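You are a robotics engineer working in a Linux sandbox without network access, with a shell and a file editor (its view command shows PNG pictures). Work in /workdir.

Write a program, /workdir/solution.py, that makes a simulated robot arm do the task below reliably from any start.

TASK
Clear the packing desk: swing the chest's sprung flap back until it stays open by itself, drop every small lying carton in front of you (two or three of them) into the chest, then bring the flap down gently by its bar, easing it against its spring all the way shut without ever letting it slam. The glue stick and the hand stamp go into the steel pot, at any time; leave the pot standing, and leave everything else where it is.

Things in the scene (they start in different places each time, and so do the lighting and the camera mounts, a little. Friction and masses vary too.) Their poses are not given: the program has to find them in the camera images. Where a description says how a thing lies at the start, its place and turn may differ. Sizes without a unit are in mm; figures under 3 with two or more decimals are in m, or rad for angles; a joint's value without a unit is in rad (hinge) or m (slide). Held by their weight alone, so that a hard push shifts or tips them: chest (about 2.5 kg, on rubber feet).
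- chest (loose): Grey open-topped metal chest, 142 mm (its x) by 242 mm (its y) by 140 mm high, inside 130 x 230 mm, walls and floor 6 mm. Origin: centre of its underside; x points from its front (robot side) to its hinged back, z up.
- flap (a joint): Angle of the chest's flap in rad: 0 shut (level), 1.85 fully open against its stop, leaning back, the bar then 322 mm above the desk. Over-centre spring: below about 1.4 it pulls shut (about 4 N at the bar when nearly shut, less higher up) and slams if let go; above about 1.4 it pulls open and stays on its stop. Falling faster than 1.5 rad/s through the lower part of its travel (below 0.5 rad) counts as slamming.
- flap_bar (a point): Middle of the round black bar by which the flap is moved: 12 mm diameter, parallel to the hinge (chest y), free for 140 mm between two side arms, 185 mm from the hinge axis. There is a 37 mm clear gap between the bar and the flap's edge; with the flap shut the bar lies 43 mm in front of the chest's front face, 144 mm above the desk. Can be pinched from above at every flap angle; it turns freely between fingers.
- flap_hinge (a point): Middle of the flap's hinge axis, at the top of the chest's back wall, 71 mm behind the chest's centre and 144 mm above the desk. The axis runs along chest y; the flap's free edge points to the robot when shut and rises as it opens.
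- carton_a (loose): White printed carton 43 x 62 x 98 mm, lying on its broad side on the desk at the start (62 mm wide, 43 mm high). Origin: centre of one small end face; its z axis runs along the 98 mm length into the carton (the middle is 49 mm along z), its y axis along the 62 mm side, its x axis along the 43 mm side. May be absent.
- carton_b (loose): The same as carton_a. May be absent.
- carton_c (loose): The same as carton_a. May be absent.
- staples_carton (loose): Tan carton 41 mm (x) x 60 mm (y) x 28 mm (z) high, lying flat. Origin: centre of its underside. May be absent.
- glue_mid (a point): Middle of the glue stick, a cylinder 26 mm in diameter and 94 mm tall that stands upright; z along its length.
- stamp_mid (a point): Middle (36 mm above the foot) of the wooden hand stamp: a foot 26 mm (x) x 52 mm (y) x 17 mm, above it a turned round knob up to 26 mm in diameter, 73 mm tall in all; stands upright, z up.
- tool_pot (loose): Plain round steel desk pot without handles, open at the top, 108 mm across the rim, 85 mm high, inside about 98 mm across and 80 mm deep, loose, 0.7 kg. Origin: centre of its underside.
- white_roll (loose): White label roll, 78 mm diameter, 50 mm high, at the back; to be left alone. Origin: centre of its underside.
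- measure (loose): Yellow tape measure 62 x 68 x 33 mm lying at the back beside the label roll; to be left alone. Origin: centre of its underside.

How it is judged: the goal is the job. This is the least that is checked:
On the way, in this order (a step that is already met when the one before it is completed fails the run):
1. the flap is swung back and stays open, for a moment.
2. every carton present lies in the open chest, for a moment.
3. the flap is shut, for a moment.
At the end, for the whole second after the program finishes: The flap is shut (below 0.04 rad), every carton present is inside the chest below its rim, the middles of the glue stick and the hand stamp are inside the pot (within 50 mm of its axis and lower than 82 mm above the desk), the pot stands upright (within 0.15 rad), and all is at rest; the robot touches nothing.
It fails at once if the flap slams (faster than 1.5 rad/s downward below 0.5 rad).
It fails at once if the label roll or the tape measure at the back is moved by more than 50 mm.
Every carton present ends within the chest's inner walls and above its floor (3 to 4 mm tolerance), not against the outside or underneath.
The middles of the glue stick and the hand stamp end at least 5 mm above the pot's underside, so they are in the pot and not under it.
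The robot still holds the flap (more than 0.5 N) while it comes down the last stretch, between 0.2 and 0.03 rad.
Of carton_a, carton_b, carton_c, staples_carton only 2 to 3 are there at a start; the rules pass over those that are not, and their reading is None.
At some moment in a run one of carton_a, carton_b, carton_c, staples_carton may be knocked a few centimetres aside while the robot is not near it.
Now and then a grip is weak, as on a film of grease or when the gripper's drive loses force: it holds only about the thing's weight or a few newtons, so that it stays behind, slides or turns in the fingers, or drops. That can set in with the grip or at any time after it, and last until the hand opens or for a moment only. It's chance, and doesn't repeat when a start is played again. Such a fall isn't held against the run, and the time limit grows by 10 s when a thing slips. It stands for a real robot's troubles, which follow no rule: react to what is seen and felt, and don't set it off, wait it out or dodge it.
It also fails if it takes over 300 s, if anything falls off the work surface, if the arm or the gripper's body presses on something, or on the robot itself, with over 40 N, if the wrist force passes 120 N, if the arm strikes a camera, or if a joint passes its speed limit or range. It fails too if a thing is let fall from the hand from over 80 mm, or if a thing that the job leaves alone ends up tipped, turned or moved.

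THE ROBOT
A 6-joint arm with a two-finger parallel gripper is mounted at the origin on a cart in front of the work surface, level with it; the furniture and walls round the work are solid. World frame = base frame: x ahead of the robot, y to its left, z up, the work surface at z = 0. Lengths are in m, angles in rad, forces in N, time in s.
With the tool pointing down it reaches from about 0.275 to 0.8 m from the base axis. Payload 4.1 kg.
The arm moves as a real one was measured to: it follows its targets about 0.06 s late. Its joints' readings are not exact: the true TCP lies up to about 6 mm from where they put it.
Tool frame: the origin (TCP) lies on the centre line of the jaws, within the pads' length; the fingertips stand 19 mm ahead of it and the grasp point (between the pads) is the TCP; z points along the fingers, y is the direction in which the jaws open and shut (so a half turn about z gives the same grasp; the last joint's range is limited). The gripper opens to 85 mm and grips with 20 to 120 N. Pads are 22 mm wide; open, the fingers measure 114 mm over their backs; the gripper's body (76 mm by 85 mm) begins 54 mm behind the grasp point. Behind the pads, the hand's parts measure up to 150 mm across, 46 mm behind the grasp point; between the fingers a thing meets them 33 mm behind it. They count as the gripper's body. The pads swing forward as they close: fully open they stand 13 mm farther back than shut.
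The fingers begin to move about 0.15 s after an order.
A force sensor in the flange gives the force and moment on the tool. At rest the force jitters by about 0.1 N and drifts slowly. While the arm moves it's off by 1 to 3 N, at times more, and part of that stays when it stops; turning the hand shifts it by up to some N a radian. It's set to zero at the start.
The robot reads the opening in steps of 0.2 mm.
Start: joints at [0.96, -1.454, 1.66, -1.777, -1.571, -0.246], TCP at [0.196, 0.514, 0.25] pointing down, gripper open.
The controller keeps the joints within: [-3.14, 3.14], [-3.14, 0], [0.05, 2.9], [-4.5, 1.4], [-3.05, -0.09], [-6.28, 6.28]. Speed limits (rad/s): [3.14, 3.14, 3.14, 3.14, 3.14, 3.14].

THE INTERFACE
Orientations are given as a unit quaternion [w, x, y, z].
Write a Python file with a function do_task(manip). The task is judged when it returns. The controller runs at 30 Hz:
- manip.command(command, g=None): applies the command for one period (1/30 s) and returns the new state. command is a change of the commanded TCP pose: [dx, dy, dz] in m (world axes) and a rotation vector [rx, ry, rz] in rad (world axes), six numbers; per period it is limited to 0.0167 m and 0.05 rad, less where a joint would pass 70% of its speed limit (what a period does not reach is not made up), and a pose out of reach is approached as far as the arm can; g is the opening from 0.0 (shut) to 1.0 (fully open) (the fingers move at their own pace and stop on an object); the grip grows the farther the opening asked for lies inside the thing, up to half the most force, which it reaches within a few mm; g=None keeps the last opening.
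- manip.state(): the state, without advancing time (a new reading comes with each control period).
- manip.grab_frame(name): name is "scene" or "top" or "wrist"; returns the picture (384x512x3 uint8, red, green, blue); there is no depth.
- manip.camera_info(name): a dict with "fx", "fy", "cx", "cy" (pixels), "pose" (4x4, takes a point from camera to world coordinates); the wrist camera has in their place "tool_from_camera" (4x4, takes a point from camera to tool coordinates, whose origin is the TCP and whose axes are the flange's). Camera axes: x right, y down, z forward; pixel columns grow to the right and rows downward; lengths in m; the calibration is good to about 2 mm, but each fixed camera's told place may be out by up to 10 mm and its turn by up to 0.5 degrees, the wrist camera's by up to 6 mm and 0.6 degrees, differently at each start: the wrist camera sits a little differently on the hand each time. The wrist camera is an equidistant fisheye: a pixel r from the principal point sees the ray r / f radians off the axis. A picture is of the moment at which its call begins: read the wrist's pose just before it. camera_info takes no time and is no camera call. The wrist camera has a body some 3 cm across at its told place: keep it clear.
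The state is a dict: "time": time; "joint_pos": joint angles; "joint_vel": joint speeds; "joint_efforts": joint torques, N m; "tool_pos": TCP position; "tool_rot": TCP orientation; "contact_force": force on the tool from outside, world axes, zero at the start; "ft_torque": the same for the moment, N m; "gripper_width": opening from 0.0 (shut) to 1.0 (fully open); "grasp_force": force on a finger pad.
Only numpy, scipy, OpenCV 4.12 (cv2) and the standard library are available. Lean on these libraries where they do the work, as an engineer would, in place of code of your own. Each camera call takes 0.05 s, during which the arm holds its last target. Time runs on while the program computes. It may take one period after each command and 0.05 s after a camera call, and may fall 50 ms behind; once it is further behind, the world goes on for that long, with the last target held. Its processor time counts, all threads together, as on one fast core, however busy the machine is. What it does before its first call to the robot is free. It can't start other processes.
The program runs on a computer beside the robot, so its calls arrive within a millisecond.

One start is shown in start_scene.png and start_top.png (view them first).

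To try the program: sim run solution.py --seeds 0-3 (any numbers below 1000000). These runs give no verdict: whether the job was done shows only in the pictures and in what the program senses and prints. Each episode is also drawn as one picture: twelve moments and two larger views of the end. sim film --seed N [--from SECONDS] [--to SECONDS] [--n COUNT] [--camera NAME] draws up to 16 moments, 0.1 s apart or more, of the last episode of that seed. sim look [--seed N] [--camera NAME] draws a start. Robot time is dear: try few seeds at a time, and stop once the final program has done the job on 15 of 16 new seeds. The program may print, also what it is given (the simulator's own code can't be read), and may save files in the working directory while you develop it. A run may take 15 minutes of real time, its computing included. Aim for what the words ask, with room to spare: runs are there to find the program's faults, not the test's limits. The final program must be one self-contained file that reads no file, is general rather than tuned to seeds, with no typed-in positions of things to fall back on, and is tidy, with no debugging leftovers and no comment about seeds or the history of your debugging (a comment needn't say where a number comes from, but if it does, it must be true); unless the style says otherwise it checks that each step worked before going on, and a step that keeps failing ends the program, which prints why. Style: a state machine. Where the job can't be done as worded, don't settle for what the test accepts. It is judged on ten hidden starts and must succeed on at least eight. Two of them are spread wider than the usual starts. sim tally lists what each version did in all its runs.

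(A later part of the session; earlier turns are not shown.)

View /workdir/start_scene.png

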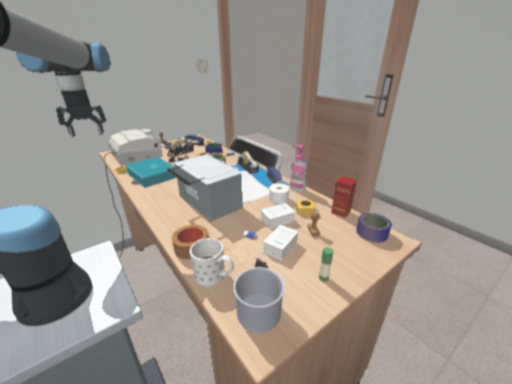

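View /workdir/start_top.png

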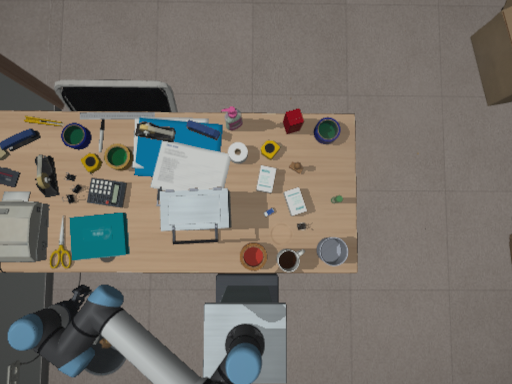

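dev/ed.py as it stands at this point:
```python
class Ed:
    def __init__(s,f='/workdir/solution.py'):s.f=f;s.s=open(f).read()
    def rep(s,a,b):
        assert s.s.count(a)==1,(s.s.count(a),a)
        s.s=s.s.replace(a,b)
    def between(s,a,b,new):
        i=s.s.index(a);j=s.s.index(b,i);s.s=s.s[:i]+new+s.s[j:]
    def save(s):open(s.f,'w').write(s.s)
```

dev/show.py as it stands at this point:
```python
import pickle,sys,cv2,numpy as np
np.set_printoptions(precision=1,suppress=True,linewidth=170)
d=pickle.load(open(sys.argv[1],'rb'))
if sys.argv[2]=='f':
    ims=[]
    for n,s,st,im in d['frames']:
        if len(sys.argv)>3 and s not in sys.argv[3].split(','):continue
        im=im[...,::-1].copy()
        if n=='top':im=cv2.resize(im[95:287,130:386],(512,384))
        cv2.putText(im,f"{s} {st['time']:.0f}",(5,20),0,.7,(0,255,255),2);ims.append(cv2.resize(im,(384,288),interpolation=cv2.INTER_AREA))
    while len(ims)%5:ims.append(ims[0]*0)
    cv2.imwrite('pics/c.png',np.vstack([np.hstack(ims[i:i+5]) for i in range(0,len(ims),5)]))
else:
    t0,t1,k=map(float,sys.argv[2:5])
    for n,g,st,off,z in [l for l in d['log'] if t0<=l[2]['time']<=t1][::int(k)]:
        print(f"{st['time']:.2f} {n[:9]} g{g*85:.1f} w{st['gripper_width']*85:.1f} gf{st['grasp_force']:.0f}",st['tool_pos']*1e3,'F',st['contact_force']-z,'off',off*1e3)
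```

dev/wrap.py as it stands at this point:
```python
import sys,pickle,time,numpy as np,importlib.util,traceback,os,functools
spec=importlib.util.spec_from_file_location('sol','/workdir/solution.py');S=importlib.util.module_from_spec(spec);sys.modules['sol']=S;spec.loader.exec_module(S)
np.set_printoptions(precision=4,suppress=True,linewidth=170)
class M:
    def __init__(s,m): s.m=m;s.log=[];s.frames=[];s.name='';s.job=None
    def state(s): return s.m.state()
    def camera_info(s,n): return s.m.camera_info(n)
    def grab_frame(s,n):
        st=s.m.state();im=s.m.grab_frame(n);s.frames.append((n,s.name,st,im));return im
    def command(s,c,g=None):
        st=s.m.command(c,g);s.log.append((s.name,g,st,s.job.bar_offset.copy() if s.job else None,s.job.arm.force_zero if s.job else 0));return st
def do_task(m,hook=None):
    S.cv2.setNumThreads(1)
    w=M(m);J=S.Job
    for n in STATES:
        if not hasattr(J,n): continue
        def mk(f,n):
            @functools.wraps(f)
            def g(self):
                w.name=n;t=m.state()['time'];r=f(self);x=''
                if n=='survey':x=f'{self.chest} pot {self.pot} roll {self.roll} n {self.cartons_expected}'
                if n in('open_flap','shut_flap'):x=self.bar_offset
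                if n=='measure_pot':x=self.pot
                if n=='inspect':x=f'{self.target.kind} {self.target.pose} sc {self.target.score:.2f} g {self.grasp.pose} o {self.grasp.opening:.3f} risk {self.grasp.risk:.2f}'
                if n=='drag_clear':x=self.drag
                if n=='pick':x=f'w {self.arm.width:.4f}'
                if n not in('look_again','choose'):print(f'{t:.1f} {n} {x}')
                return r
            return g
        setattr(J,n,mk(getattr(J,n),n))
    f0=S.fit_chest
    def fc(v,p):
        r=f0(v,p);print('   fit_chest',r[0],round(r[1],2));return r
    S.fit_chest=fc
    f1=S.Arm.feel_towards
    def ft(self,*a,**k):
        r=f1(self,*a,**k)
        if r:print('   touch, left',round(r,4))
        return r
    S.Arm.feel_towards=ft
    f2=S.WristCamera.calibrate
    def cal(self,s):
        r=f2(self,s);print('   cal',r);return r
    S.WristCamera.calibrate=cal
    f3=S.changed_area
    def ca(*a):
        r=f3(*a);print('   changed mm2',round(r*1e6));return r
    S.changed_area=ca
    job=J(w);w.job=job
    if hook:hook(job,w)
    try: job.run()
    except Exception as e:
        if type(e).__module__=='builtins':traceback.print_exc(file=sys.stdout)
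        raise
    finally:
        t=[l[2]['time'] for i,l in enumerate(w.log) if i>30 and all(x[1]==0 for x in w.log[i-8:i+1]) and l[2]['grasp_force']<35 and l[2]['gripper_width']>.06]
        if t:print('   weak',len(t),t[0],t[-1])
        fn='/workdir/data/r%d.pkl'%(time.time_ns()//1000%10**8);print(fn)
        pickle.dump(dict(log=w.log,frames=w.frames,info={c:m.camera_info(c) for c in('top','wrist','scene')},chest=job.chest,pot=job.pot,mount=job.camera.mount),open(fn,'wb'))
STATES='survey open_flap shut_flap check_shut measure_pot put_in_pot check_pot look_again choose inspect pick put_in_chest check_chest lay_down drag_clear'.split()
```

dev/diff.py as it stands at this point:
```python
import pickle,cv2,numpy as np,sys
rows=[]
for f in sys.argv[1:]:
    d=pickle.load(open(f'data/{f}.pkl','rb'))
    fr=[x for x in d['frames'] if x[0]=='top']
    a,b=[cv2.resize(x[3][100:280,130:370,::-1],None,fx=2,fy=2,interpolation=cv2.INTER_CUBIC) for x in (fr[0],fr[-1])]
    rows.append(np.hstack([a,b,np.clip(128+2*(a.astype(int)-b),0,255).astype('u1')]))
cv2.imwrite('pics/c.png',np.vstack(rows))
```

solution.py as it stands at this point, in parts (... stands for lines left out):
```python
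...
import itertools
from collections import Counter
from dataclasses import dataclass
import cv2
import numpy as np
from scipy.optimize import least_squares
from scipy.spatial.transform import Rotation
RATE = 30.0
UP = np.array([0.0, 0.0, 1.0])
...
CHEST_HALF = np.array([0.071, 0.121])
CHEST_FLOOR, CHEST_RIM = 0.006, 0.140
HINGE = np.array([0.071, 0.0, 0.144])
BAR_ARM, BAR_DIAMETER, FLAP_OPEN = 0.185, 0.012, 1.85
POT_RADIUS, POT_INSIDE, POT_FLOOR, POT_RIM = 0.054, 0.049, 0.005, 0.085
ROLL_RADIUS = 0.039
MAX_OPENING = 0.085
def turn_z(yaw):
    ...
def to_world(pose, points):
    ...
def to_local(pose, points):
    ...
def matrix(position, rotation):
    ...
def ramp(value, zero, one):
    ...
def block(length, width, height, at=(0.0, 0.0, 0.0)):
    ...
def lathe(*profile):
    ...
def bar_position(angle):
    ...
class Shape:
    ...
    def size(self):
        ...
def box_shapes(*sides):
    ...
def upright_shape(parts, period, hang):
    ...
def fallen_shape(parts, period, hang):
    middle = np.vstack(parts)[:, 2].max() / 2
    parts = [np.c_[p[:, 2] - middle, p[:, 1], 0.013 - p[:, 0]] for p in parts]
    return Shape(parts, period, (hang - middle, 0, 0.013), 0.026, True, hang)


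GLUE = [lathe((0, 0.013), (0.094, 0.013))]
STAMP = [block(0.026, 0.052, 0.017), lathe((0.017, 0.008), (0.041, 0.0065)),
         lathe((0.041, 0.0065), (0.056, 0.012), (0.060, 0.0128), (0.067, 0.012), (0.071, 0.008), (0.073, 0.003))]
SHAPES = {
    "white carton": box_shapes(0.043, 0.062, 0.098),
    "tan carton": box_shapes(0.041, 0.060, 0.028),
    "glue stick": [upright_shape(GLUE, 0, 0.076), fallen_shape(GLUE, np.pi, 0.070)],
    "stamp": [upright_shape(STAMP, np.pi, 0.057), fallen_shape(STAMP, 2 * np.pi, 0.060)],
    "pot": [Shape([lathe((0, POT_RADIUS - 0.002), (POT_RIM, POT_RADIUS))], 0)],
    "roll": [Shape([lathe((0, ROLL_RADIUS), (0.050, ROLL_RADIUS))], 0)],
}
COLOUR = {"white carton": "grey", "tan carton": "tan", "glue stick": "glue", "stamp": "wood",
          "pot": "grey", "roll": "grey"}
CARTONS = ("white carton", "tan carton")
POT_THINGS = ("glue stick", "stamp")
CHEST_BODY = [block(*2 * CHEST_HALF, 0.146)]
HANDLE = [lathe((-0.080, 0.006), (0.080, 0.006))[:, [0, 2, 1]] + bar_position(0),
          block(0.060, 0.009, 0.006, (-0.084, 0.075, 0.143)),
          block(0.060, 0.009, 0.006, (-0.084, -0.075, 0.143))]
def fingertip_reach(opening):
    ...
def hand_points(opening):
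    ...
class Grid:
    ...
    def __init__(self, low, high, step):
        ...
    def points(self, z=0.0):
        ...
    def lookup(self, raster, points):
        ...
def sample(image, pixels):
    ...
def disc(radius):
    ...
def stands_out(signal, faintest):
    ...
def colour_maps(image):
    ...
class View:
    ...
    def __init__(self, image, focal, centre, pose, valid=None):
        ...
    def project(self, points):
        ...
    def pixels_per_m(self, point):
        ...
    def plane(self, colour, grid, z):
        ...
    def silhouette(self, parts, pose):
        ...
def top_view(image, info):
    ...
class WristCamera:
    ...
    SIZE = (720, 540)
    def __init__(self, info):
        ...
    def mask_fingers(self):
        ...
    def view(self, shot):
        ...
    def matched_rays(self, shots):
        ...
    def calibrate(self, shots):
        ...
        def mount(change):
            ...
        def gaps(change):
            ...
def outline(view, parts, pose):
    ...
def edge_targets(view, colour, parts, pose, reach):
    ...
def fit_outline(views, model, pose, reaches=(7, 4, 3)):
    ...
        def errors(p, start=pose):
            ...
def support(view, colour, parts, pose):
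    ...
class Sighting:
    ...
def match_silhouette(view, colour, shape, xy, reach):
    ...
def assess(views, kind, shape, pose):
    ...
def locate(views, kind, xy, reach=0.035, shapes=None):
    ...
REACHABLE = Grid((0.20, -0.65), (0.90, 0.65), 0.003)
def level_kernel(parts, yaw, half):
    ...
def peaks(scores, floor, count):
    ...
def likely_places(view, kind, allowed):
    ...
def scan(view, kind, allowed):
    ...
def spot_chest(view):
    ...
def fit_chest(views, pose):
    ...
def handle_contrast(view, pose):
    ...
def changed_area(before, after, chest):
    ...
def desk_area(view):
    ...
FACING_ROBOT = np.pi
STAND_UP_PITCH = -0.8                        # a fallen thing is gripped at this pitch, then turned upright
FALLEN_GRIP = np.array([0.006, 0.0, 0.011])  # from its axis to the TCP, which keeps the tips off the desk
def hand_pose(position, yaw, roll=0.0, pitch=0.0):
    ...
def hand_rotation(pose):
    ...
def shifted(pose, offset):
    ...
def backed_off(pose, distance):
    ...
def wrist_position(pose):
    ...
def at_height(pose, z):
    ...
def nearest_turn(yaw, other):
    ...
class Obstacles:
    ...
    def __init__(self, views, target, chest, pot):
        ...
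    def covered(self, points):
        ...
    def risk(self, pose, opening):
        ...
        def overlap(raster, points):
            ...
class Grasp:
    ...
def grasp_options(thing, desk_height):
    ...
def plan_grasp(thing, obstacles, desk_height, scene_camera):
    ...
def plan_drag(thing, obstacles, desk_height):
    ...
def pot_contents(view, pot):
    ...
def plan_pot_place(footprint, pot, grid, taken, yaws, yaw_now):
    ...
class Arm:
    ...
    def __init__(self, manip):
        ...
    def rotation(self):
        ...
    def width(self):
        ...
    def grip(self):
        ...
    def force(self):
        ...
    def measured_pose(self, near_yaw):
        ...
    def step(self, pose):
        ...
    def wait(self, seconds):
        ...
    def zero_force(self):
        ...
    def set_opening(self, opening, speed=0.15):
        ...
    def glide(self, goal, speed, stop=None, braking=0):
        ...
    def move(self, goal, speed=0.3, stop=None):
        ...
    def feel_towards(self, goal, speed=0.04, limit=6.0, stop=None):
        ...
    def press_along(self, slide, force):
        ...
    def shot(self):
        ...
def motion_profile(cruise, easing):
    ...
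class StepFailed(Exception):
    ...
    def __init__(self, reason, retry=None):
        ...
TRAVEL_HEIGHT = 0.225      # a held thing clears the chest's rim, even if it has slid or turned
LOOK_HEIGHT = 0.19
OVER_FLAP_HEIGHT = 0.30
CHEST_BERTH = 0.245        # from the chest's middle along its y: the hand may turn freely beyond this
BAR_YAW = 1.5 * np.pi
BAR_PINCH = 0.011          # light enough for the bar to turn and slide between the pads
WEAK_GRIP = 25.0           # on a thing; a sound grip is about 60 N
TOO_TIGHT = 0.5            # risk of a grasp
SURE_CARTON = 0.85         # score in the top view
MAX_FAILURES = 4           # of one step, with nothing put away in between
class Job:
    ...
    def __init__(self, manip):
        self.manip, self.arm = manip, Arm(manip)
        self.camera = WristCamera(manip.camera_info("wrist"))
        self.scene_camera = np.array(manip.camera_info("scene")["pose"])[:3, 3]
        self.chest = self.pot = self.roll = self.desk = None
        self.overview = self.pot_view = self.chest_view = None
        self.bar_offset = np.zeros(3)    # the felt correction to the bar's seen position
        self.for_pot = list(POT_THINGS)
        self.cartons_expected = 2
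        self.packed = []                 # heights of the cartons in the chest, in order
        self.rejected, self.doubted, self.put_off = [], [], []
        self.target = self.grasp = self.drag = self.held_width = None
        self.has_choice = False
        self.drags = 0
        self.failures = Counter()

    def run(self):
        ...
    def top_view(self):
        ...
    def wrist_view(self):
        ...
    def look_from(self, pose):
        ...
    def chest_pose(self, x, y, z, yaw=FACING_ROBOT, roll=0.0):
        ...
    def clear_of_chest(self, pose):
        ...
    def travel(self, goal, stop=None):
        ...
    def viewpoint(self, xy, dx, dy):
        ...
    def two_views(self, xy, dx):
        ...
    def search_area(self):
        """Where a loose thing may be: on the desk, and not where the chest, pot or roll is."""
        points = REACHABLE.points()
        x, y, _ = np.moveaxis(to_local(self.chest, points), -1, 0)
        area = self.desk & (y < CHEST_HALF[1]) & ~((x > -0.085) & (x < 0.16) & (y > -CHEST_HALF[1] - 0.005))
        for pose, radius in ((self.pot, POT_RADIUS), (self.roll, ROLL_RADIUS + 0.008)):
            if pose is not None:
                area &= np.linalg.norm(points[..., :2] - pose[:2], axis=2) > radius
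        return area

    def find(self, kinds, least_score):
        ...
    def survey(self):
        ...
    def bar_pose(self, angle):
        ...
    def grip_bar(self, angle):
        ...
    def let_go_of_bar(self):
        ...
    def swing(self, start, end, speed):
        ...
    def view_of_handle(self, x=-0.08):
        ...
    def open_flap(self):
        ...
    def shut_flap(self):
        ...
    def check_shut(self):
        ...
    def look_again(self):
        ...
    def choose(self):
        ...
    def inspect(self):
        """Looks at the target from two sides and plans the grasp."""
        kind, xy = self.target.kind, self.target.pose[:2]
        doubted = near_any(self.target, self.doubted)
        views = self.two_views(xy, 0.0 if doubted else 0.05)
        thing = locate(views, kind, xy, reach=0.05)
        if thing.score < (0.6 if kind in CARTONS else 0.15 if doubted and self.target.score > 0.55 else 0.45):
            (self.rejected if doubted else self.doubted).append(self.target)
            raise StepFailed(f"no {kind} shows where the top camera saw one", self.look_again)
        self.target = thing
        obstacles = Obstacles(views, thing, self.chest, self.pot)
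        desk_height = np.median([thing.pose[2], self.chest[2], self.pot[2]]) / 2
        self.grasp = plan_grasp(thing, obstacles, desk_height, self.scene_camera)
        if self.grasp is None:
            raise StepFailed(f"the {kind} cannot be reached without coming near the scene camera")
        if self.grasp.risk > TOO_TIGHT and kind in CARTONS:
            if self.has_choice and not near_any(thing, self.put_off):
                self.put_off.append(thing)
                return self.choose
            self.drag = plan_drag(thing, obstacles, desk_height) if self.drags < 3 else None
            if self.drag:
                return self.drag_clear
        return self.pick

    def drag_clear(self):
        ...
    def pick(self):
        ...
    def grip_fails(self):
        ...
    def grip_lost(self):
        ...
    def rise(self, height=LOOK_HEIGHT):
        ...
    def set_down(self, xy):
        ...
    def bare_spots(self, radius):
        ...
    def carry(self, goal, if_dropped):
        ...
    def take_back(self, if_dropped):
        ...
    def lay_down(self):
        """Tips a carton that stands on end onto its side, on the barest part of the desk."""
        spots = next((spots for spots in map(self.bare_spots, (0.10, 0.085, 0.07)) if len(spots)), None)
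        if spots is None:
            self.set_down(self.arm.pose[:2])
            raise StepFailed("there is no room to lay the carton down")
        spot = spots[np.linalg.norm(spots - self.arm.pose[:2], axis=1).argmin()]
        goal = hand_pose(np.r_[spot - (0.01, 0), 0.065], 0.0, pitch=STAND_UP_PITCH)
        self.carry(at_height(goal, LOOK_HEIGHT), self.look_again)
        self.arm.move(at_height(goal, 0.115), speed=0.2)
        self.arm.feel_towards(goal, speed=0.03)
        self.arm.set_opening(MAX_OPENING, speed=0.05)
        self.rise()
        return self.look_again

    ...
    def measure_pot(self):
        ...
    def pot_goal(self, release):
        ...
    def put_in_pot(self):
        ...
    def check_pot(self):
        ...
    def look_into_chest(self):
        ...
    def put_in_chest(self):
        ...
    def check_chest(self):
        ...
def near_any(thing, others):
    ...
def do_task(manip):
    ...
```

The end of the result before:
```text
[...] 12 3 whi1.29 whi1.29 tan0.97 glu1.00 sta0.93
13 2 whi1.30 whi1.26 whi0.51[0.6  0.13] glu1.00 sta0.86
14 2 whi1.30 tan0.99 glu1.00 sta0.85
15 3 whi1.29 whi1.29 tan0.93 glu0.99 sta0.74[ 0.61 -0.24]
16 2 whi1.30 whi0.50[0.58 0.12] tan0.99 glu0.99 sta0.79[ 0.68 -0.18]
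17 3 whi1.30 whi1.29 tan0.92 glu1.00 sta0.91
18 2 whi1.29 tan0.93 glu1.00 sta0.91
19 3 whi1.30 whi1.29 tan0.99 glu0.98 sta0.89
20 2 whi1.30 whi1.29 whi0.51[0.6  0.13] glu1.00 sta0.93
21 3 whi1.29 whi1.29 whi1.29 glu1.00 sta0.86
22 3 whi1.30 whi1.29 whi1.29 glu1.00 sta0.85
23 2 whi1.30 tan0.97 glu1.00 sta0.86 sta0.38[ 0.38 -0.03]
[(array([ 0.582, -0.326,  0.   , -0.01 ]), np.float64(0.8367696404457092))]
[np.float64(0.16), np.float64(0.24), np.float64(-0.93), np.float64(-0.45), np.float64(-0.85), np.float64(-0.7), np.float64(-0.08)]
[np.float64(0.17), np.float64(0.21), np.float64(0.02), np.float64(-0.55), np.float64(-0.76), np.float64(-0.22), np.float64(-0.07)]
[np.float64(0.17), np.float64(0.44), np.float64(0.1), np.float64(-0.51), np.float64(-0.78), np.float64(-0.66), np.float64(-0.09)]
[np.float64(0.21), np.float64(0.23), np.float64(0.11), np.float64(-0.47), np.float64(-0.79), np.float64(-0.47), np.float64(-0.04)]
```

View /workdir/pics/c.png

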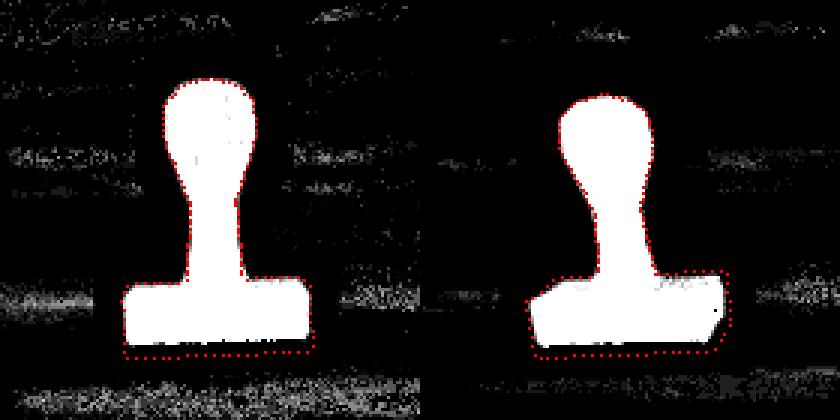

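```bash
cd /workdir; python3 - <<'E'
import sys;sys.path.insert(0,'dev')
from ed import Ed
e=Ed();rep=e.rep
rep("STAMP = [block(0.026, 0.052, 0.017), lathe((0.017, 0.008), (0.041, 0.0065)),","STAMP = [block(0.026, 0.052, 0.014, (0, 0, 0.003)),   # the wood, without the rubber sole\n         lathe((0.017, 0.008), (0.041, 0.0065)),")
rep("(y < CHEST_HALF[1]) & ~","(y < 0) & ~")
e.s=e.s.replace("self.drags","self.rearranged")
rep("if self.rearranged < 3 else","if self.rearranged < MAX_FAILURES else")
rep('''        if spots is None:
            self.set_down(self.arm.pose[:2])
            raise StepFailed("there is no room to lay the carton down")
''','''        self.rearranged += 1
        if spots is None or self.rearranged > MAX_FAILURES:
            self.set_down(self.arm.pose[:2])
            raise StepFailed("the carton stands on end and cannot be laid down")
''')
rep("        self.rearranged = 0\n        self.failures = Counter()","        self.rearranged = 0              # drags and lay-downs since a carton was last packed\n        self.failures = Counter()")
e.save()
E
cat > dev/ends.py <<'E'
import pickle,cv2,numpy as np,sys,re
rows=[]
for sd,f in re.findall(r'seed (\d+): ran.*?(/workdir/data/r\d+\.pkl)',open(sys.argv[1]).read(),re.S):
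    d=pickle.load(open(f,'rb'))
    fr=[x for x in d['frames'] if x[0]=='wrist'];tp=[x[3][100:280,130:370] for x in d['frames'] if x[0]=='top']
    Z=[np.zeros_like(fr[0][3])]
    a=[tp[0],tp[-1]]+(Z+[x[3] for x in fr if x[1]=='check_pot'])[-1:]+(Z+[x[3] for x in fr if x[1]=='check_chest'])[-1:]+[fr[-1][3]]
    r=np.hstack([cv2.resize(i[...,::-1],(360,270),interpolation=cv2.INTER_AREA) for i in a]);cv2.putText(r,sd,(5,25),0,.9,(0,255,255),2);rows.append(r)
cv2.imwrite('pics/c.png',np.vstack(rows))
E
sim run dev/wrap.py --seeds 9,14,15,20,21,22 > log1.txt; grep -vE "fit_chest|cal True|check_|drawn|printed| pick w|put_in" log1.txt | cut -c1-170; python3 dev/ends.py log1.txt; sim tally | tail -2
```

View /workdir/pics/c.png

```text
seed 9: ran (181.72 s, 5.62 s of it while the program computed)
  peaks (forces smoothed over 0.04 s; joint_speed as a share of its limit): {'wrist_N': 22.38, 'joint_speed': 0.69}
    0.0 survey [0.5102 0.1593 0.0024 0.0835] pot [ 0.4694 -0.3032 -0.0002  0.017 ] roll [ 0.7493 -0.0029  0.0007  0.0067] n 3
    10.9 open_flap [0.0008 0.0001 0.0007]
    26.9 measure_pot [ 0.4619 -0.3     0.0049  0.1881]
    30.7 inspect glue stick [ 0.6375 -0.1877  0.0038 -0.1402] sc 0.87 g [ 0.6375 -0.1877  0.0779  3.5249  0.      0.    ] o 0.049 risk 0.00
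    47.0 inspect stamp [ 0.5954 -0.3322  0.0049  1.7093] sc 0.86 g [ 0.5954 -0.3322  0.0594  1.7093  0.      0.    ] o 0.049 risk 0.00
    66.0 inspect white carton [ 0.4816 -0.1078  0.003   0.3396] sc 1.29 g [ 0.4816 -0.1078  0.0305  3.4812  0.      0.    ] o 0.085 risk 0.00
       changed mm2 8744
    85.8 inspect white carton [ 0.6886 -0.1167  0.0033  2.2645] sc 1.28 g [ 0.6886 -0.1167  0.0307  2.2645  0.      0.    ] o 0.085 risk 0.00
       changed mm2 8057
    107.6 inspect tan carton [ 0.534   0.0094 -0.0009  2.6612] sc 0.85 g [0.5306 0.0029 0.0262 4.232  0.     0.    ] o 0.074 risk 3.85
       touch, left 0.0114
    111.4 drag_clear (array([ 0.5443, -0.0098,  0.0482,  4.7556,  0.    ,  0.    ]), array([-0.0268, -0.0647,  0.    ]))
    122.4 inspect tan carton [ 0.5337  0.0097 -0.001   2.7552] sc 0.81 g [0.5309 0.0028 0.0262 4.326  0.     0.    ] o 0.074 risk 3.18
       touch, left 0.0114
    126.5 drag_clear (array([ 0.5457, -0.0085,  0.0482,  4.8496,  0.    ,  0.    ]), array([-0.0268, -0.0647,  0.    ]))
    137.5 inspect tan carton [ 0.5186 -0.0267 -0.0012  2.726 ] sc 0.85 g [ 0.5186 -0.0267  0.0282  4.2968  0.      0.    ] o 0.083 risk 0.04
       changed mm2 3338
    160.9 shut_flap [0.0008 0.0001 0.0007]
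    Done: 3 cartons in the shut chest, glue stick and stamp in the pot.
       weak 24 111.7417 127.175
    /workdir/data/r61371640.pkl
seed 14: ran (131.18 s, 4.23 s of it while the program computed)
  peaks (forces smoothed over 0.04 s; joint_speed as a share of its limit): {'wrist_N': 13.74, 'joint_speed': 0.7}
    0.0 survey [0.493  0.3185 0.0017 0.1155] pot [ 0.3784 -0.3592 -0.0001  0.0405] roll [0.7784 0.0252 0.0004 0.013 ] n 2
    10.4 open_flap [0. 0. 0.]
    26.4 measure_pot [ 0.3806 -0.3631  0.0031  0.0581]
    30.9 inspect glue stick [ 0.5711 -0.2951  0.0022 -0.0087] sc 0.96 g [ 0.5711 -0.2951  0.0771  3.1329  0.      0.    ] o 0.049 risk 0.00
    46.9 inspect stamp [ 0.6489 -0.2872  0.003   2.7386] sc 0.93 g [ 0.6489 -0.2872  0.0585  2.7386  0.      0.    ] o 0.049 risk 0.00
    64.2 inspect white carton [ 0.6394 -0.0026  0.0035  0.2635] sc 1.29 g [ 0.6394 -0.0026  0.0305  3.4051  0.      0.    ] o 0.085 risk 0.00
       changed mm2 6177
    85.4 inspect tan carton [ 0.4539 -0.012   0.0006  0.204 ] sc 0.90 g [ 0.4539 -0.012   0.0258  0.204   0.      0.    ] o 0.064 risk 0.00
       changed mm2 2456
    110.3 shut_flap [0. 0. 0.]
    Done: 2 cartons in the shut chest, glue stick and stamp in the pot.
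    /workdir/data/r17430865.pkl
seed 15: ran (132.32 s, 9.41 s of it while the program computed)
  peaks (forces smoothed over 0.04 s; joint_speed as a share of its limit): {'wrist_N': 14.37, 'joint_speed': 0.62}
    0.0 survey [ 0.4468  0.2675  0.0032 -0.1309] pot [ 0.4125 -0.3146 -0.0003 -0.0291] roll [0.7704 0.0211 0.0002 0.0075] n 3
    10.5 open_flap [0. 0. 0.]
    26.4 measure_pot [ 0.4143 -0.3146  0.0046  0.0468]
    30.5 inspect glue stick [ 0.5489 -0.2958  0.0035 -0.1991] sc 0.93 g [ 0.5489 -0.2958  0.0778  3.2043  0.      0.    ] o 0.049 risk 0.00
    46.1 inspect stamp [ 0.6094 -0.2388  0.0049  0.627 ] sc 0.89 g [ 0.6094 -0.2388  0.0593  3.7686  0.      0.    ] o 0.049 risk 0.02
    63.0 inspect white carton [0.5471 0.0085 0.0045 0.0552] sc 1.28 g [0.5471 0.0085 0.0313 3.1968 0.     0.    ] o 0.085 risk 0.00
       changed mm2 6486
    84.5 inspect white carton [ 0.6675 -0.1125  0.0063  2.0499] sc 1.27 g [ 0.6634 -0.1047  0.0313  2.0499  0.      0.    ] o 0.085 risk 0.03
       changed mm2 7237
    Step inspect: no tan carton shows where the top camera saw one; going on with look_again.
    Step inspect: no tan carton shows where the top camera saw one; going on with look_again.
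    Step choose: a carton is neither in the chest nor to be seen on the desk; going on with look_again.
    Step choose: a carton is neither in the chest nor to be seen on the desk; going on with look_again.
    Step choose: a carton is neither in the chest nor to be seen on the desk; going on with look_again.
    Giving up at step choose: a carton is neither in the chest nor to be seen on the desk.
    /workdir/data/r33138439.pkl
seed 20: ran (149.12 s, 4.85 s of it while the program computed)
  peaks (forces smoothed over 0.04 s; joint_speed as a share of its limit): {'wrist_N': 14.95, 'joint_speed': 0.69}
    0.0 survey [0.4392 0.2759 0.0019 0.0113] pot [ 0.3622 -0.3319  0.0002 -0.0298] roll [ 0.7794  0.0358  0.0003 -0.0012] n 3
    10.5 open_flap [0. 0. 0.]
    26.4 measure_pot [ 0.3676 -0.3145  0.0038  0.0595]
    30.6 inspect glue stick [ 0.5532 -0.3185  0.003  -0.0394] sc 0.98 g [ 0.5532 -0.3185  0.0775  3.1022  0.      0.    ] o 0.049 risk 0.00
    46.4 inspect stamp [ 0.6697 -0.2098  0.0042  2.2134] sc 0.91 g [ 0.6697 -0.2098  0.0589  2.2134  0.      0.    ] o 0.049 risk 0.00
    64.3 inspect white carton [ 0.4501 -0.1963  0.0041  2.7168] sc 1.26 g [ 0.4501 -0.1963  0.0309  2.7168  0.      0.    ] o 0.085 risk 0.06
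       changed mm2 8027
    84.9 inspect white carton [ 0.5779 -0.1406  0.0046  1.6917] sc 1.28 g [ 0.5779 -0.1406  0.0309  1.6917  0.      0.    ] o 0.085 risk 0.00
       changed mm2 7091
    107.5 inspect tan carton [ 0.5127 -0.012   0.0023  0.5864] sc 0.97 g [ 0.5127 -0.012   0.0262  3.728   0.      0.    ] o 0.064 risk 0.00
       changed mm2 4384
    128.3 shut_flap [0. 0. 0.]
    Done: 3 cartons in the shut chest, glue stick and stamp in the pot.
    /workdir/data/r27962010.pkl
seed 21: ran (62.41 s, 2.51 s of it while the program computed)
  peaks (forces smoothed over 0.04 s; joint_speed as a share of its limit): {'wrist_N': 15.87, 'joint_speed': 0.64}
    0.0 survey [ 0.4477  0.2476  0.0011 -0.1166] pot [ 0.382  -0.3037 -0.     -0.0198] roll [ 0.7883  0.0397  0.0005 -0.003 ] n 3
    10.8 open_flap [ 0.0001 -0.      0.0001]
    26.7 measure_pot [ 0.3769 -0.3074  0.003  -0.0227]
    30.7 inspect glue stick [ 0.5008 -0.3592  0.0021 -0.1055] sc 0.94 g [ 0.5008 -0.3592  0.077   2.5125  0.      0.    ] o 0.049 risk 0.00
    47.1 inspect stamp [ 0.6147 -0.3255  0.0031  1.179 ] sc 0.87 g [ 0.6147 -0.3255  0.0585  4.3206  0.      0.    ] o 0.049 risk 0.00
    /workdir/data/r74623350.pkl
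seed 22: ran (165.31 s, 5.33 s of it while the program computed)
  peaks (forces smoothed over 0.04 s; joint_speed as a share of its limit): {'wrist_N': 15.72, 'joint_speed': 0.7}
    0.0 survey [ 0.495   0.3037 -0.0012  0.053 ] pot [ 0.3993 -0.3417 -0.0001  0.0554] roll [ 0.7861 -0.0184  0.0003 -0.0204] n 3
    10.7 open_flap [0.0002 0.     0.0002]
    26.7 measure_pot [ 0.4053 -0.3341  0.0002  0.0454]
    31.0 inspect glue stick [ 0.6475 -0.3095 -0.0009  0.282 ] sc 0.95 g [ 0.6475 -0.3095  0.0756  4.209   0.      0.    ] o 0.049 risk 0.00
    48.8 inspect stamp [ 0.5611 -0.2566 -0.0005  2.2898] sc 0.86 g [ 0.5611 -0.2566  0.0568  2.2898  0.      0.    ] o 0.049 risk 0.01
    66.7 inspect white carton [ 0.6684 -0.2175  0.001   1.1196] sc 1.29 g [ 0.6684 -0.2175  0.0291  4.2612  0.      0.    ] o 0.085 risk 0.00
    Step pick: the grip on the white carton gave way as it was lifted; going on with inspect.
    78.2 inspect white carton [ 0.6678 -0.2171  0.001   1.1112] sc 1.29 g [ 0.6678 -0.2171  0.0291  4.2528  0.      0.    ] o 0.085 risk 0.00
       changed mm2 6279
    100.0 inspect white carton [ 0.5766 -0.1224  0.0009  2.1583] sc 1.30 g [ 0.5815 -0.1298  0.0291  2.1583  0.      0.    ] o 0.085 risk 0.01
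       changed mm2 6515
    121.8 inspect white carton [ 0.6567 -0.0282  0.0008  1.6171] sc 1.29 g [ 0.6567 -0.0282  0.0291  4.7587  0.      0.    ] o 0.085 risk 0.00
       changed mm2 5350
    144.5 shut_flap [0.0002 0.     0.0002]
    Done: 3 cartons in the shut chest, glue stick and stamp in the pot.
       weak 25 75.5167 76.3167
    /workdir/data/r77198564.pkl
6 run
version 8, dev/wrap.py: 6 runs, on seeds 9,14-15,20-22; peak wrist force 22 N, highest fall 29 mm, largest shift of a thing to be left alone 0 mm
The program as it stands hasn't run.
```

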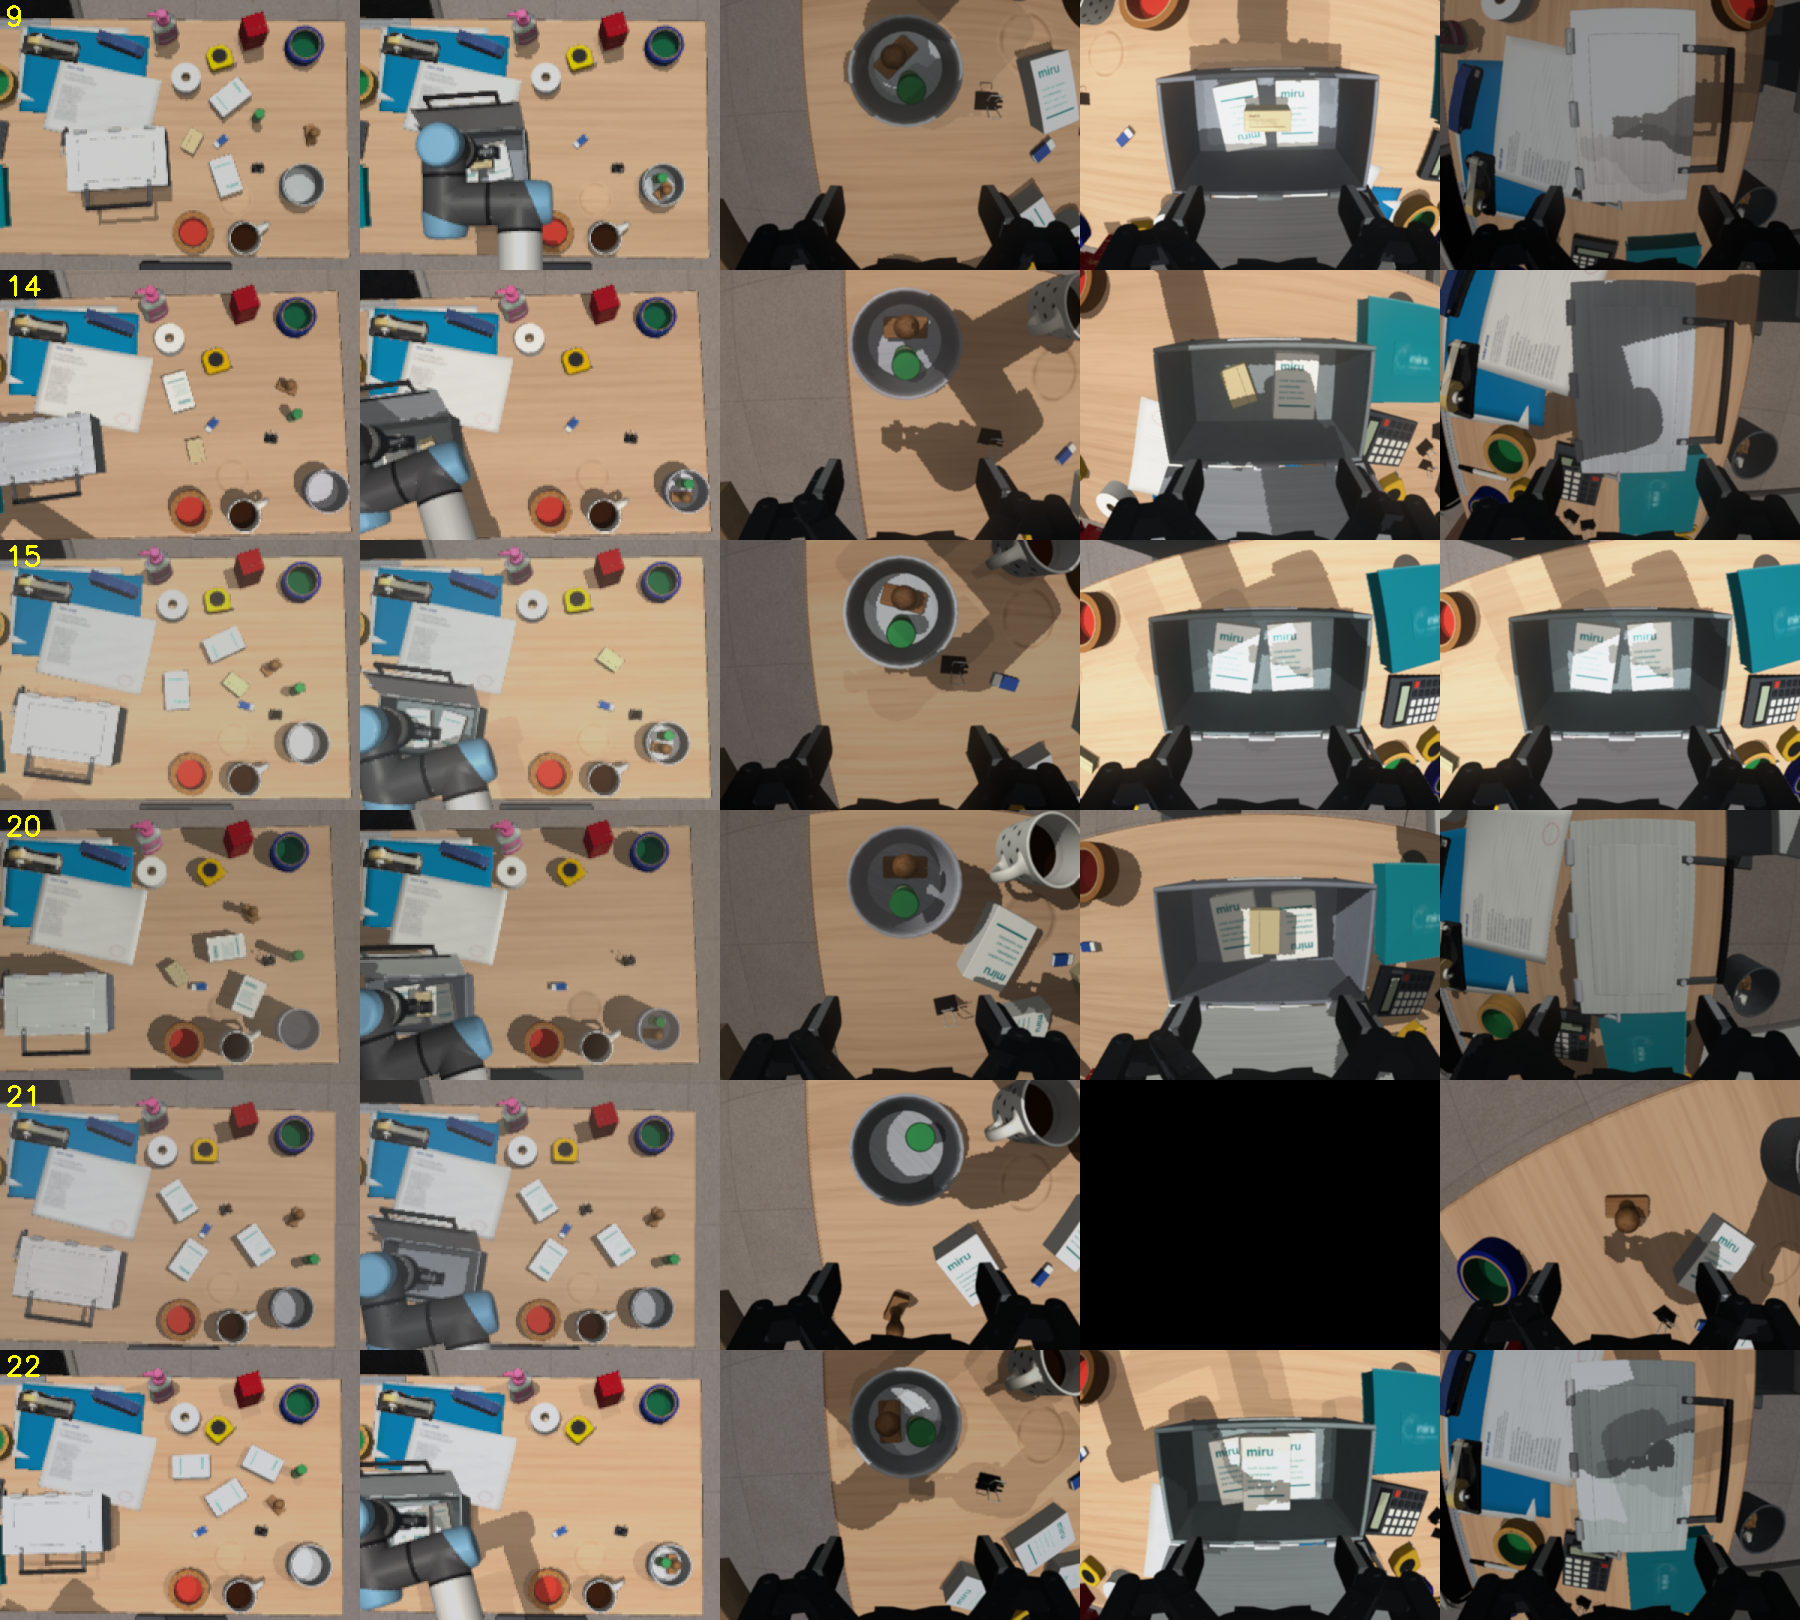

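```bash
cd /workdir; grep -A22 "seed 21: ran" log1.txt | tail -11; S="python3 dev/show.py"; $S data/r74623350.pkl 55 63 10 | cut -c1-85;  $S data/r61371640.pkl 116 122 8 | cut -c1-85; $S data/r61371640.pkl 131 137 8 | cut -c1-85; python3 - <<'E'
import pickle,numpy as np,cv2,solution as S,glob
from scipy.spatial.transform import Rotation as R
np.set_printoptions(precision=3,suppress=True)
d=pickle.load(open('data/r33138439.pkl','rb'));cam=S.WristCamera(d['info']['wrist']);cam.mount=d['mount']
fr=[x for x in d['frames'] if x[1]=='inspect'][-4:-2]
V=[cam.view((S.matrix(x[2]['tool_pos'],R.from_quat(x[2]['tool_rot'],scalar_first=True)),x[3])) for x in fr[::-1]]
r=S.locate(V,'tan carton',np.array([.62,-.2]),.05);print(r.pose,r.score)
ims=[]
for v,x in zip(V,fr[::-1]):
    u=v.project(r.pose[:3]+(0,0,.02)).astype(int);m=cv2.cvtColor((v.maps['tan']*255).astype('u1'),8);im=cv2.remap(x[3],*cam.maps,1)
    print(im[u[1],u[0]],im[u[1],u[0]+80])
    ims.append(np.hstack([cv2.resize(k[u[1]-70:u[1]+70,u[0]-70:u[0]+70],None,fx=3,fy=3,interpolation=0) for k in (m,im[...,::-1])]))
cv2.imwrite('pics/c.png',np.hstack(ims))
E
```

View /workdir/pics/c.png

```text
    45.5 check_pot 
    47.1 inspect stamp [ 0.6147 -0.3255  0.0031  1.179 ] sc 0.87 g [ 0.6147 -0.3255  0.0585  4.3206  0.      0.    ] o 0.049 risk 0.00
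    49.8 pick w 0.0234
    Giving up at step put_in_pot: the arm cannot reach its goal.
    /workdir/data/r74623350.pkl
seed 22: ran (165.31 s, 5.33 s of it while the program computed)
  peaks (forces smoothed over 0.04 s; joint_speed as a share of its limit): {'wrist_N': 15.72, 'joint_speed': 0.7}
  printed:
       cal True
       fit_chest [ 0.495   0.3037 -0.0012  0.053 ] 0.95
    0.0 survey [ 0.495   0.3037 -0.0012  0.053 ] pot [ 0.3993 -0.3417 -0.0001  0.0554] roll [ 0.7861 -0.0184  0.0003 -0.0204] n 3
55.02 pick g14.0 w23.4 gf59 [ 614.8 -325.6   58.8] F [-0.4 -0.   1.9] off [ 0.1 -0.  
55.36 pick g0.0 w23.4 gf59 [ 614.6 -325.5   67.1] F [-0.3 -0.6 -0.9] off [ 0.1 -0.   
55.69 pick g0.0 w23.4 gf59 [ 614.8 -325.6   83.4] F [-0.2  0.3 -0.1] off [ 0.1 -0.   
56.02 pick g0.0 w23.4 gf59 [ 614.5 -325.4   87.7] F [ 0.  -0.2 -2.7] off [ 0.1 -0.   
56.36 pick g0.0 w23.4 gf59 [ 614.7 -325.6  144.7] F [-0.1 -0.2 -1.2] off [ 0.1 -0.   
56.69 pick g0.0 w23.4 gf59 [ 614.7 -325.5  167.1] F [-0.3 -0.2 -1.2] off [ 0.1 -0.   
57.16 put_in_po g0.0 w23.4 gf59 [ 601.5 -325.1  167.9] F [-0.1 -0.8 -0.4] off [ 0.1 -
57.49 put_in_po g0.0 w23.4 gf59 [ 531.3 -323.3  174.4] F [ 0.3 -1.  -0.3] off [ 0.1 -
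57.83 put_in_po g0.0 w23.4 gf59 [ 456.  -321.2  181. ] F [ 1.4  1.1 -0.9] off [ 0.1 -
58.16 put_in_po g0.0 w23.4 gf59 [ 422.  -296.5  186.7] F [ 1.8  0.3 -0.2] off [ 0.1 -
58.49 put_in_po g0.0 w23.4 gf59 [ 423.8 -290.3  186.9] F [ 0.7 -1.1 -0.6] off [ 0.1 -
58.83 put_in_po g0.0 w23.4 gf59 [ 423.8 -290.4  187. ] F [ 0.7 -1.1 -0.7] off [ 0.1 -
59.16 put_in_po g0.0 w23.4 gf59 [ 423.3 -289.6  187. ] F [ 1.2 -1.1 -0.5] off [ 0.1 -
59.49 put_in_po g0.0 w23.4 gf59 [ 423.  -289.3  187. ] F [ 1.2 -0.8 -0.4] off [ 0.1 -
59.83 put_in_po g0.0 w23.4 gf59 [ 423.  -289.3  187. ] F [ 1.1 -0.7 -0.5] off [ 0.1 -
60.16 put_in_po g0.0 w23.4 gf59 [ 423.  -289.3  187. ] F [ 1.2 -0.6 -0.3] off [ 0.1 -
60.49 put_in_po g0.0 w23.4 gf59 [ 423.  -289.3  187. ] F [ 1.1 -0.7 -0.6] off [ 0.1 -
60.83 put_in_po g0.0 w23.4 gf59 [ 423.  -289.3  187. ] F [ 0.8 -0.8 -0.4] off [ 0.1 -
116.01 drag_clea g0.0 w0.0 gf0 [544.3  -9.8  59.5] F [0.2 0.1 0.2] off [0.8 0.1 0.7]
116.28 drag_clea g0.0 w0.0 gf0 [544.3  -9.8  54.1] F [ 0.3  0.2 -0.1] off [0.8 0.1 0.
116.54 drag_clea g0.0 w0.0 gf0 [544.3  -9.8  48.8] F [-0.2 -0.4 -0.2] off [0.8 0.1 0.
116.81 drag_clea g0.0 w0.0 gf0 [544.5  -9.8  50.7] F [ 0.1 -0.3 -0.5] off [0.8 0.1 0.
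117.08 drag_clea g0.0 w0.0 gf0 [544.4  -9.8  50.1] F [0.1 0.1 0.3] off [0.8 0.1 0.7]
117.34 drag_clea g0.0 w0.0 gf0 [544.4  -9.8  49. ] F [0.2 0.3 0.1] off [0.8 0.1 0.7]
117.61 drag_clea g0.0 w0.0 gf0 [544.4  -9.8  47.9] F [0.2 0.1 0. ] off [0.8 0.1 0.7]
117.88 drag_clea g0.0 w0.0 gf3 [544.5  -9.8  47.7] F [-2.9  0.4  6.8] off [0.8 0.1 0.
118.14 drag_clea g0.0 w0.0 gf3 [544.5  -9.9  47.7] F [-3.1  0.4  7. ] off [0.8 0.1 0.
118.41 drag_clea g0.0 w0.0 gf3 [544.5  -9.8  47.7] F [-3.1  0.4  6.9] off [0.8 0.1 0.
118.67 drag_clea g0.0 w0.0 gf3 [544.5 -10.   47.7] F [-2.7  0.8  6.6] off [0.8 0.1 0.
118.94 drag_clea g0.0 w-0.0 gf7 [543.2 -14.   48.1] F [ 0.5  8.7 16. ] off [0.8 0.1 0
119.21 drag_clea g0.0 w-0.0 gf8 [540.5 -21.4  50.4] F [-0.7  7.3 20.1] off [0.8 0.1 0
119.47 drag_clea g0.0 w-0.0 gf6 [537.1 -29.3  51.9] F [-1.5  2.3 14.3] off [0.8 0.1 0
119.74 drag_clea g0.0 w-0.0 gf2 [533.5 -36.8  52.1] F [-1.1 -0.   6.6] off [0.8 0.1 0
120.01 drag_clea g0.0 w0.0 gf0 [530.2 -44.1  51.2] F [0.2 0.1 0.3] off [0.8 0.1 0.7]
120.28 drag_clea g0.0 w0.0 gf0 [527.2 -51.5  50.2] F [0.3 0.3 0.3] off [0.8 0.1 0.7]
120.54 drag_clea g0.0 w0.0 gf0 [524.1 -58.9  49.1] F [0.4 0.2 0.4] off [0.8 0.1 0.7]
120.81 drag_clea g0.0 w0.0 gf0 [521.  -66.3  48.1] F [0.4 0.2 0.2] off [0.8 0.1 0.7]
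121.08 drag_clea g0.0 w0.0 gf0 [518.1 -73.2  47. ] F [-0.2  0.6  0.5] off [0.8 0.1 0.
121.34 drag_clea g0.0 w0.0 gf0 [517.5 -74.5  47.2] F [ 0.2  0.1 -0.4] off [0.8 0.1 0.
121.61 drag_clea g0.0 w0.0 gf0 [517.5 -74.5  82.5] F [ 0.4  0.6 -0.4] off [0.8 0.1 0.
121.88 drag_clea g0.0 w0.0 gf0 [517.6 -74.5 135. ] F [0.3 0.1 0.7] off [0.8 0.1 0.7]
131.01 drag_clea g0.0 w0.0 gf0 [545.7  -8.5  62.1] F [ 0.5 -0.5 -0.6] off [0.8 0.1 0.
131.28 drag_clea g0.0 w0.0 gf0 [545.7  -8.5  56.8] F [-0.3 -0.3 -0.1] off [0.8 0.1 0.
131.54 drag_clea g0.0 w0.0 gf0 [545.7  -8.5  51.5] F [ 0.   0.2 -0.5] off [0.8 0.1 0.
131.81 drag_clea g0.0 w0.0 gf0 [545.6  -8.5  49. ] F [-0.6  0.   0.3] off [0.8 0.1 0.
132.07 drag_clea g0.0 w0.0 gf0 [545.8  -8.5  50.6] F [0.  0.2 0.1] off [0.8 0.1 0.7]
132.34 drag_clea g0.0 w0.0 gf0 [545.8  -8.5  49.5] F [ 0.  -0.1 -0. ] off [0.8 0.1 0.
132.61 drag_clea g0.0 w0.0 gf0 [545.8  -8.5  48.4] F [-0.1  0.1  0.1] off [0.8 0.1 0.
132.88 drag_clea g0.0 w0.0 gf3 [545.9  -8.5  47.7] F [-2.9  0.5  6.7] off [0.8 0.1 0.
133.14 drag_clea g0.0 w0.0 gf3 [545.9  -8.5  47.7] F [-3.1  0.6  7.1] off [0.8 0.1 0.
133.41 drag_clea g0.0 w0.0 gf3 [545.9  -8.5  47.7] F [-2.9  0.6  6.7] off [0.8 0.1 0.
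133.68 drag_clea g0.0 w0.0 gf3 [545.9  -8.5  47.7] F [-3.   0.8  7. ] off [0.8 0.1 0.
133.94 drag_clea g0.0 w-0.0 gf4 [545.5  -9.7  47.8] F [0.7 4.7 7.8] off [0.8 0.1 0.7]
134.21 drag_clea g0.0 w-0.0 gf7 [543.1 -16.4  48. ] F [ 1.   8.7 14.9] off [0.8 0.1 0
134.47 drag_clea g0.0 w-0.0 gf9 [540.5 -23.8  50.4] F [-0.3  7.1 20.9] off [0.8 0.1 0
134.74 drag_clea g0.0 w-0.0 gf6 [537.1 -31.7  52. ] F [-1.3  2.  15. ] off [0.8 0.1 0
135.01 drag_clea g0.0 w-0.0 gf3 [533.5 -39.2  52.4] F [-1.3  0.   7.2] off [0.8 0.1 0
135.28 drag_clea g0.0 w-0.0 gf0 [530.1 -46.4  51.5] F [-0.3 -0.3  0.6] off [0.8 0.1 0
135.54 drag_clea g0.0 w-0.0 gf0 [527.  -53.8  50.4] F [-0.   0.2 -0.3] off [0.8 0.1 0
135.81 drag_clea g0.0 w-0.0 gf0 [523.9 -61.3  49.3] F [-0.1  0.2 -0.1] off [0.8 0.1 0
136.07 drag_clea g0.0 w0.0 gf0 [520.9 -68.6  48.2] F [-0.   0.4  0.2] off [0.8 0.1 0.
136.34 drag_clea g0.0 w0.0 gf0 [519.  -73.2  47.1] F [0.3 0.2 0.1] off [0.8 0.1 0.7]
136.61 drag_clea g0.0 w0.0 gf0 [518.7 -73.1  58.9] F [ 0.1  0.4 -2. ] off [0.8 0.1 0.
136.88 drag_clea g0.0 w0.0 gf0 [519.  -73.2 109.2] F [-0.9 -0.3  0.3] off [0.8 0.1 0.
[ 0.628 -0.182  0.002  0.929] 0.563002735376358
[158 144 107] [144 114  88]
[155 152 113] [154 128  98]
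```

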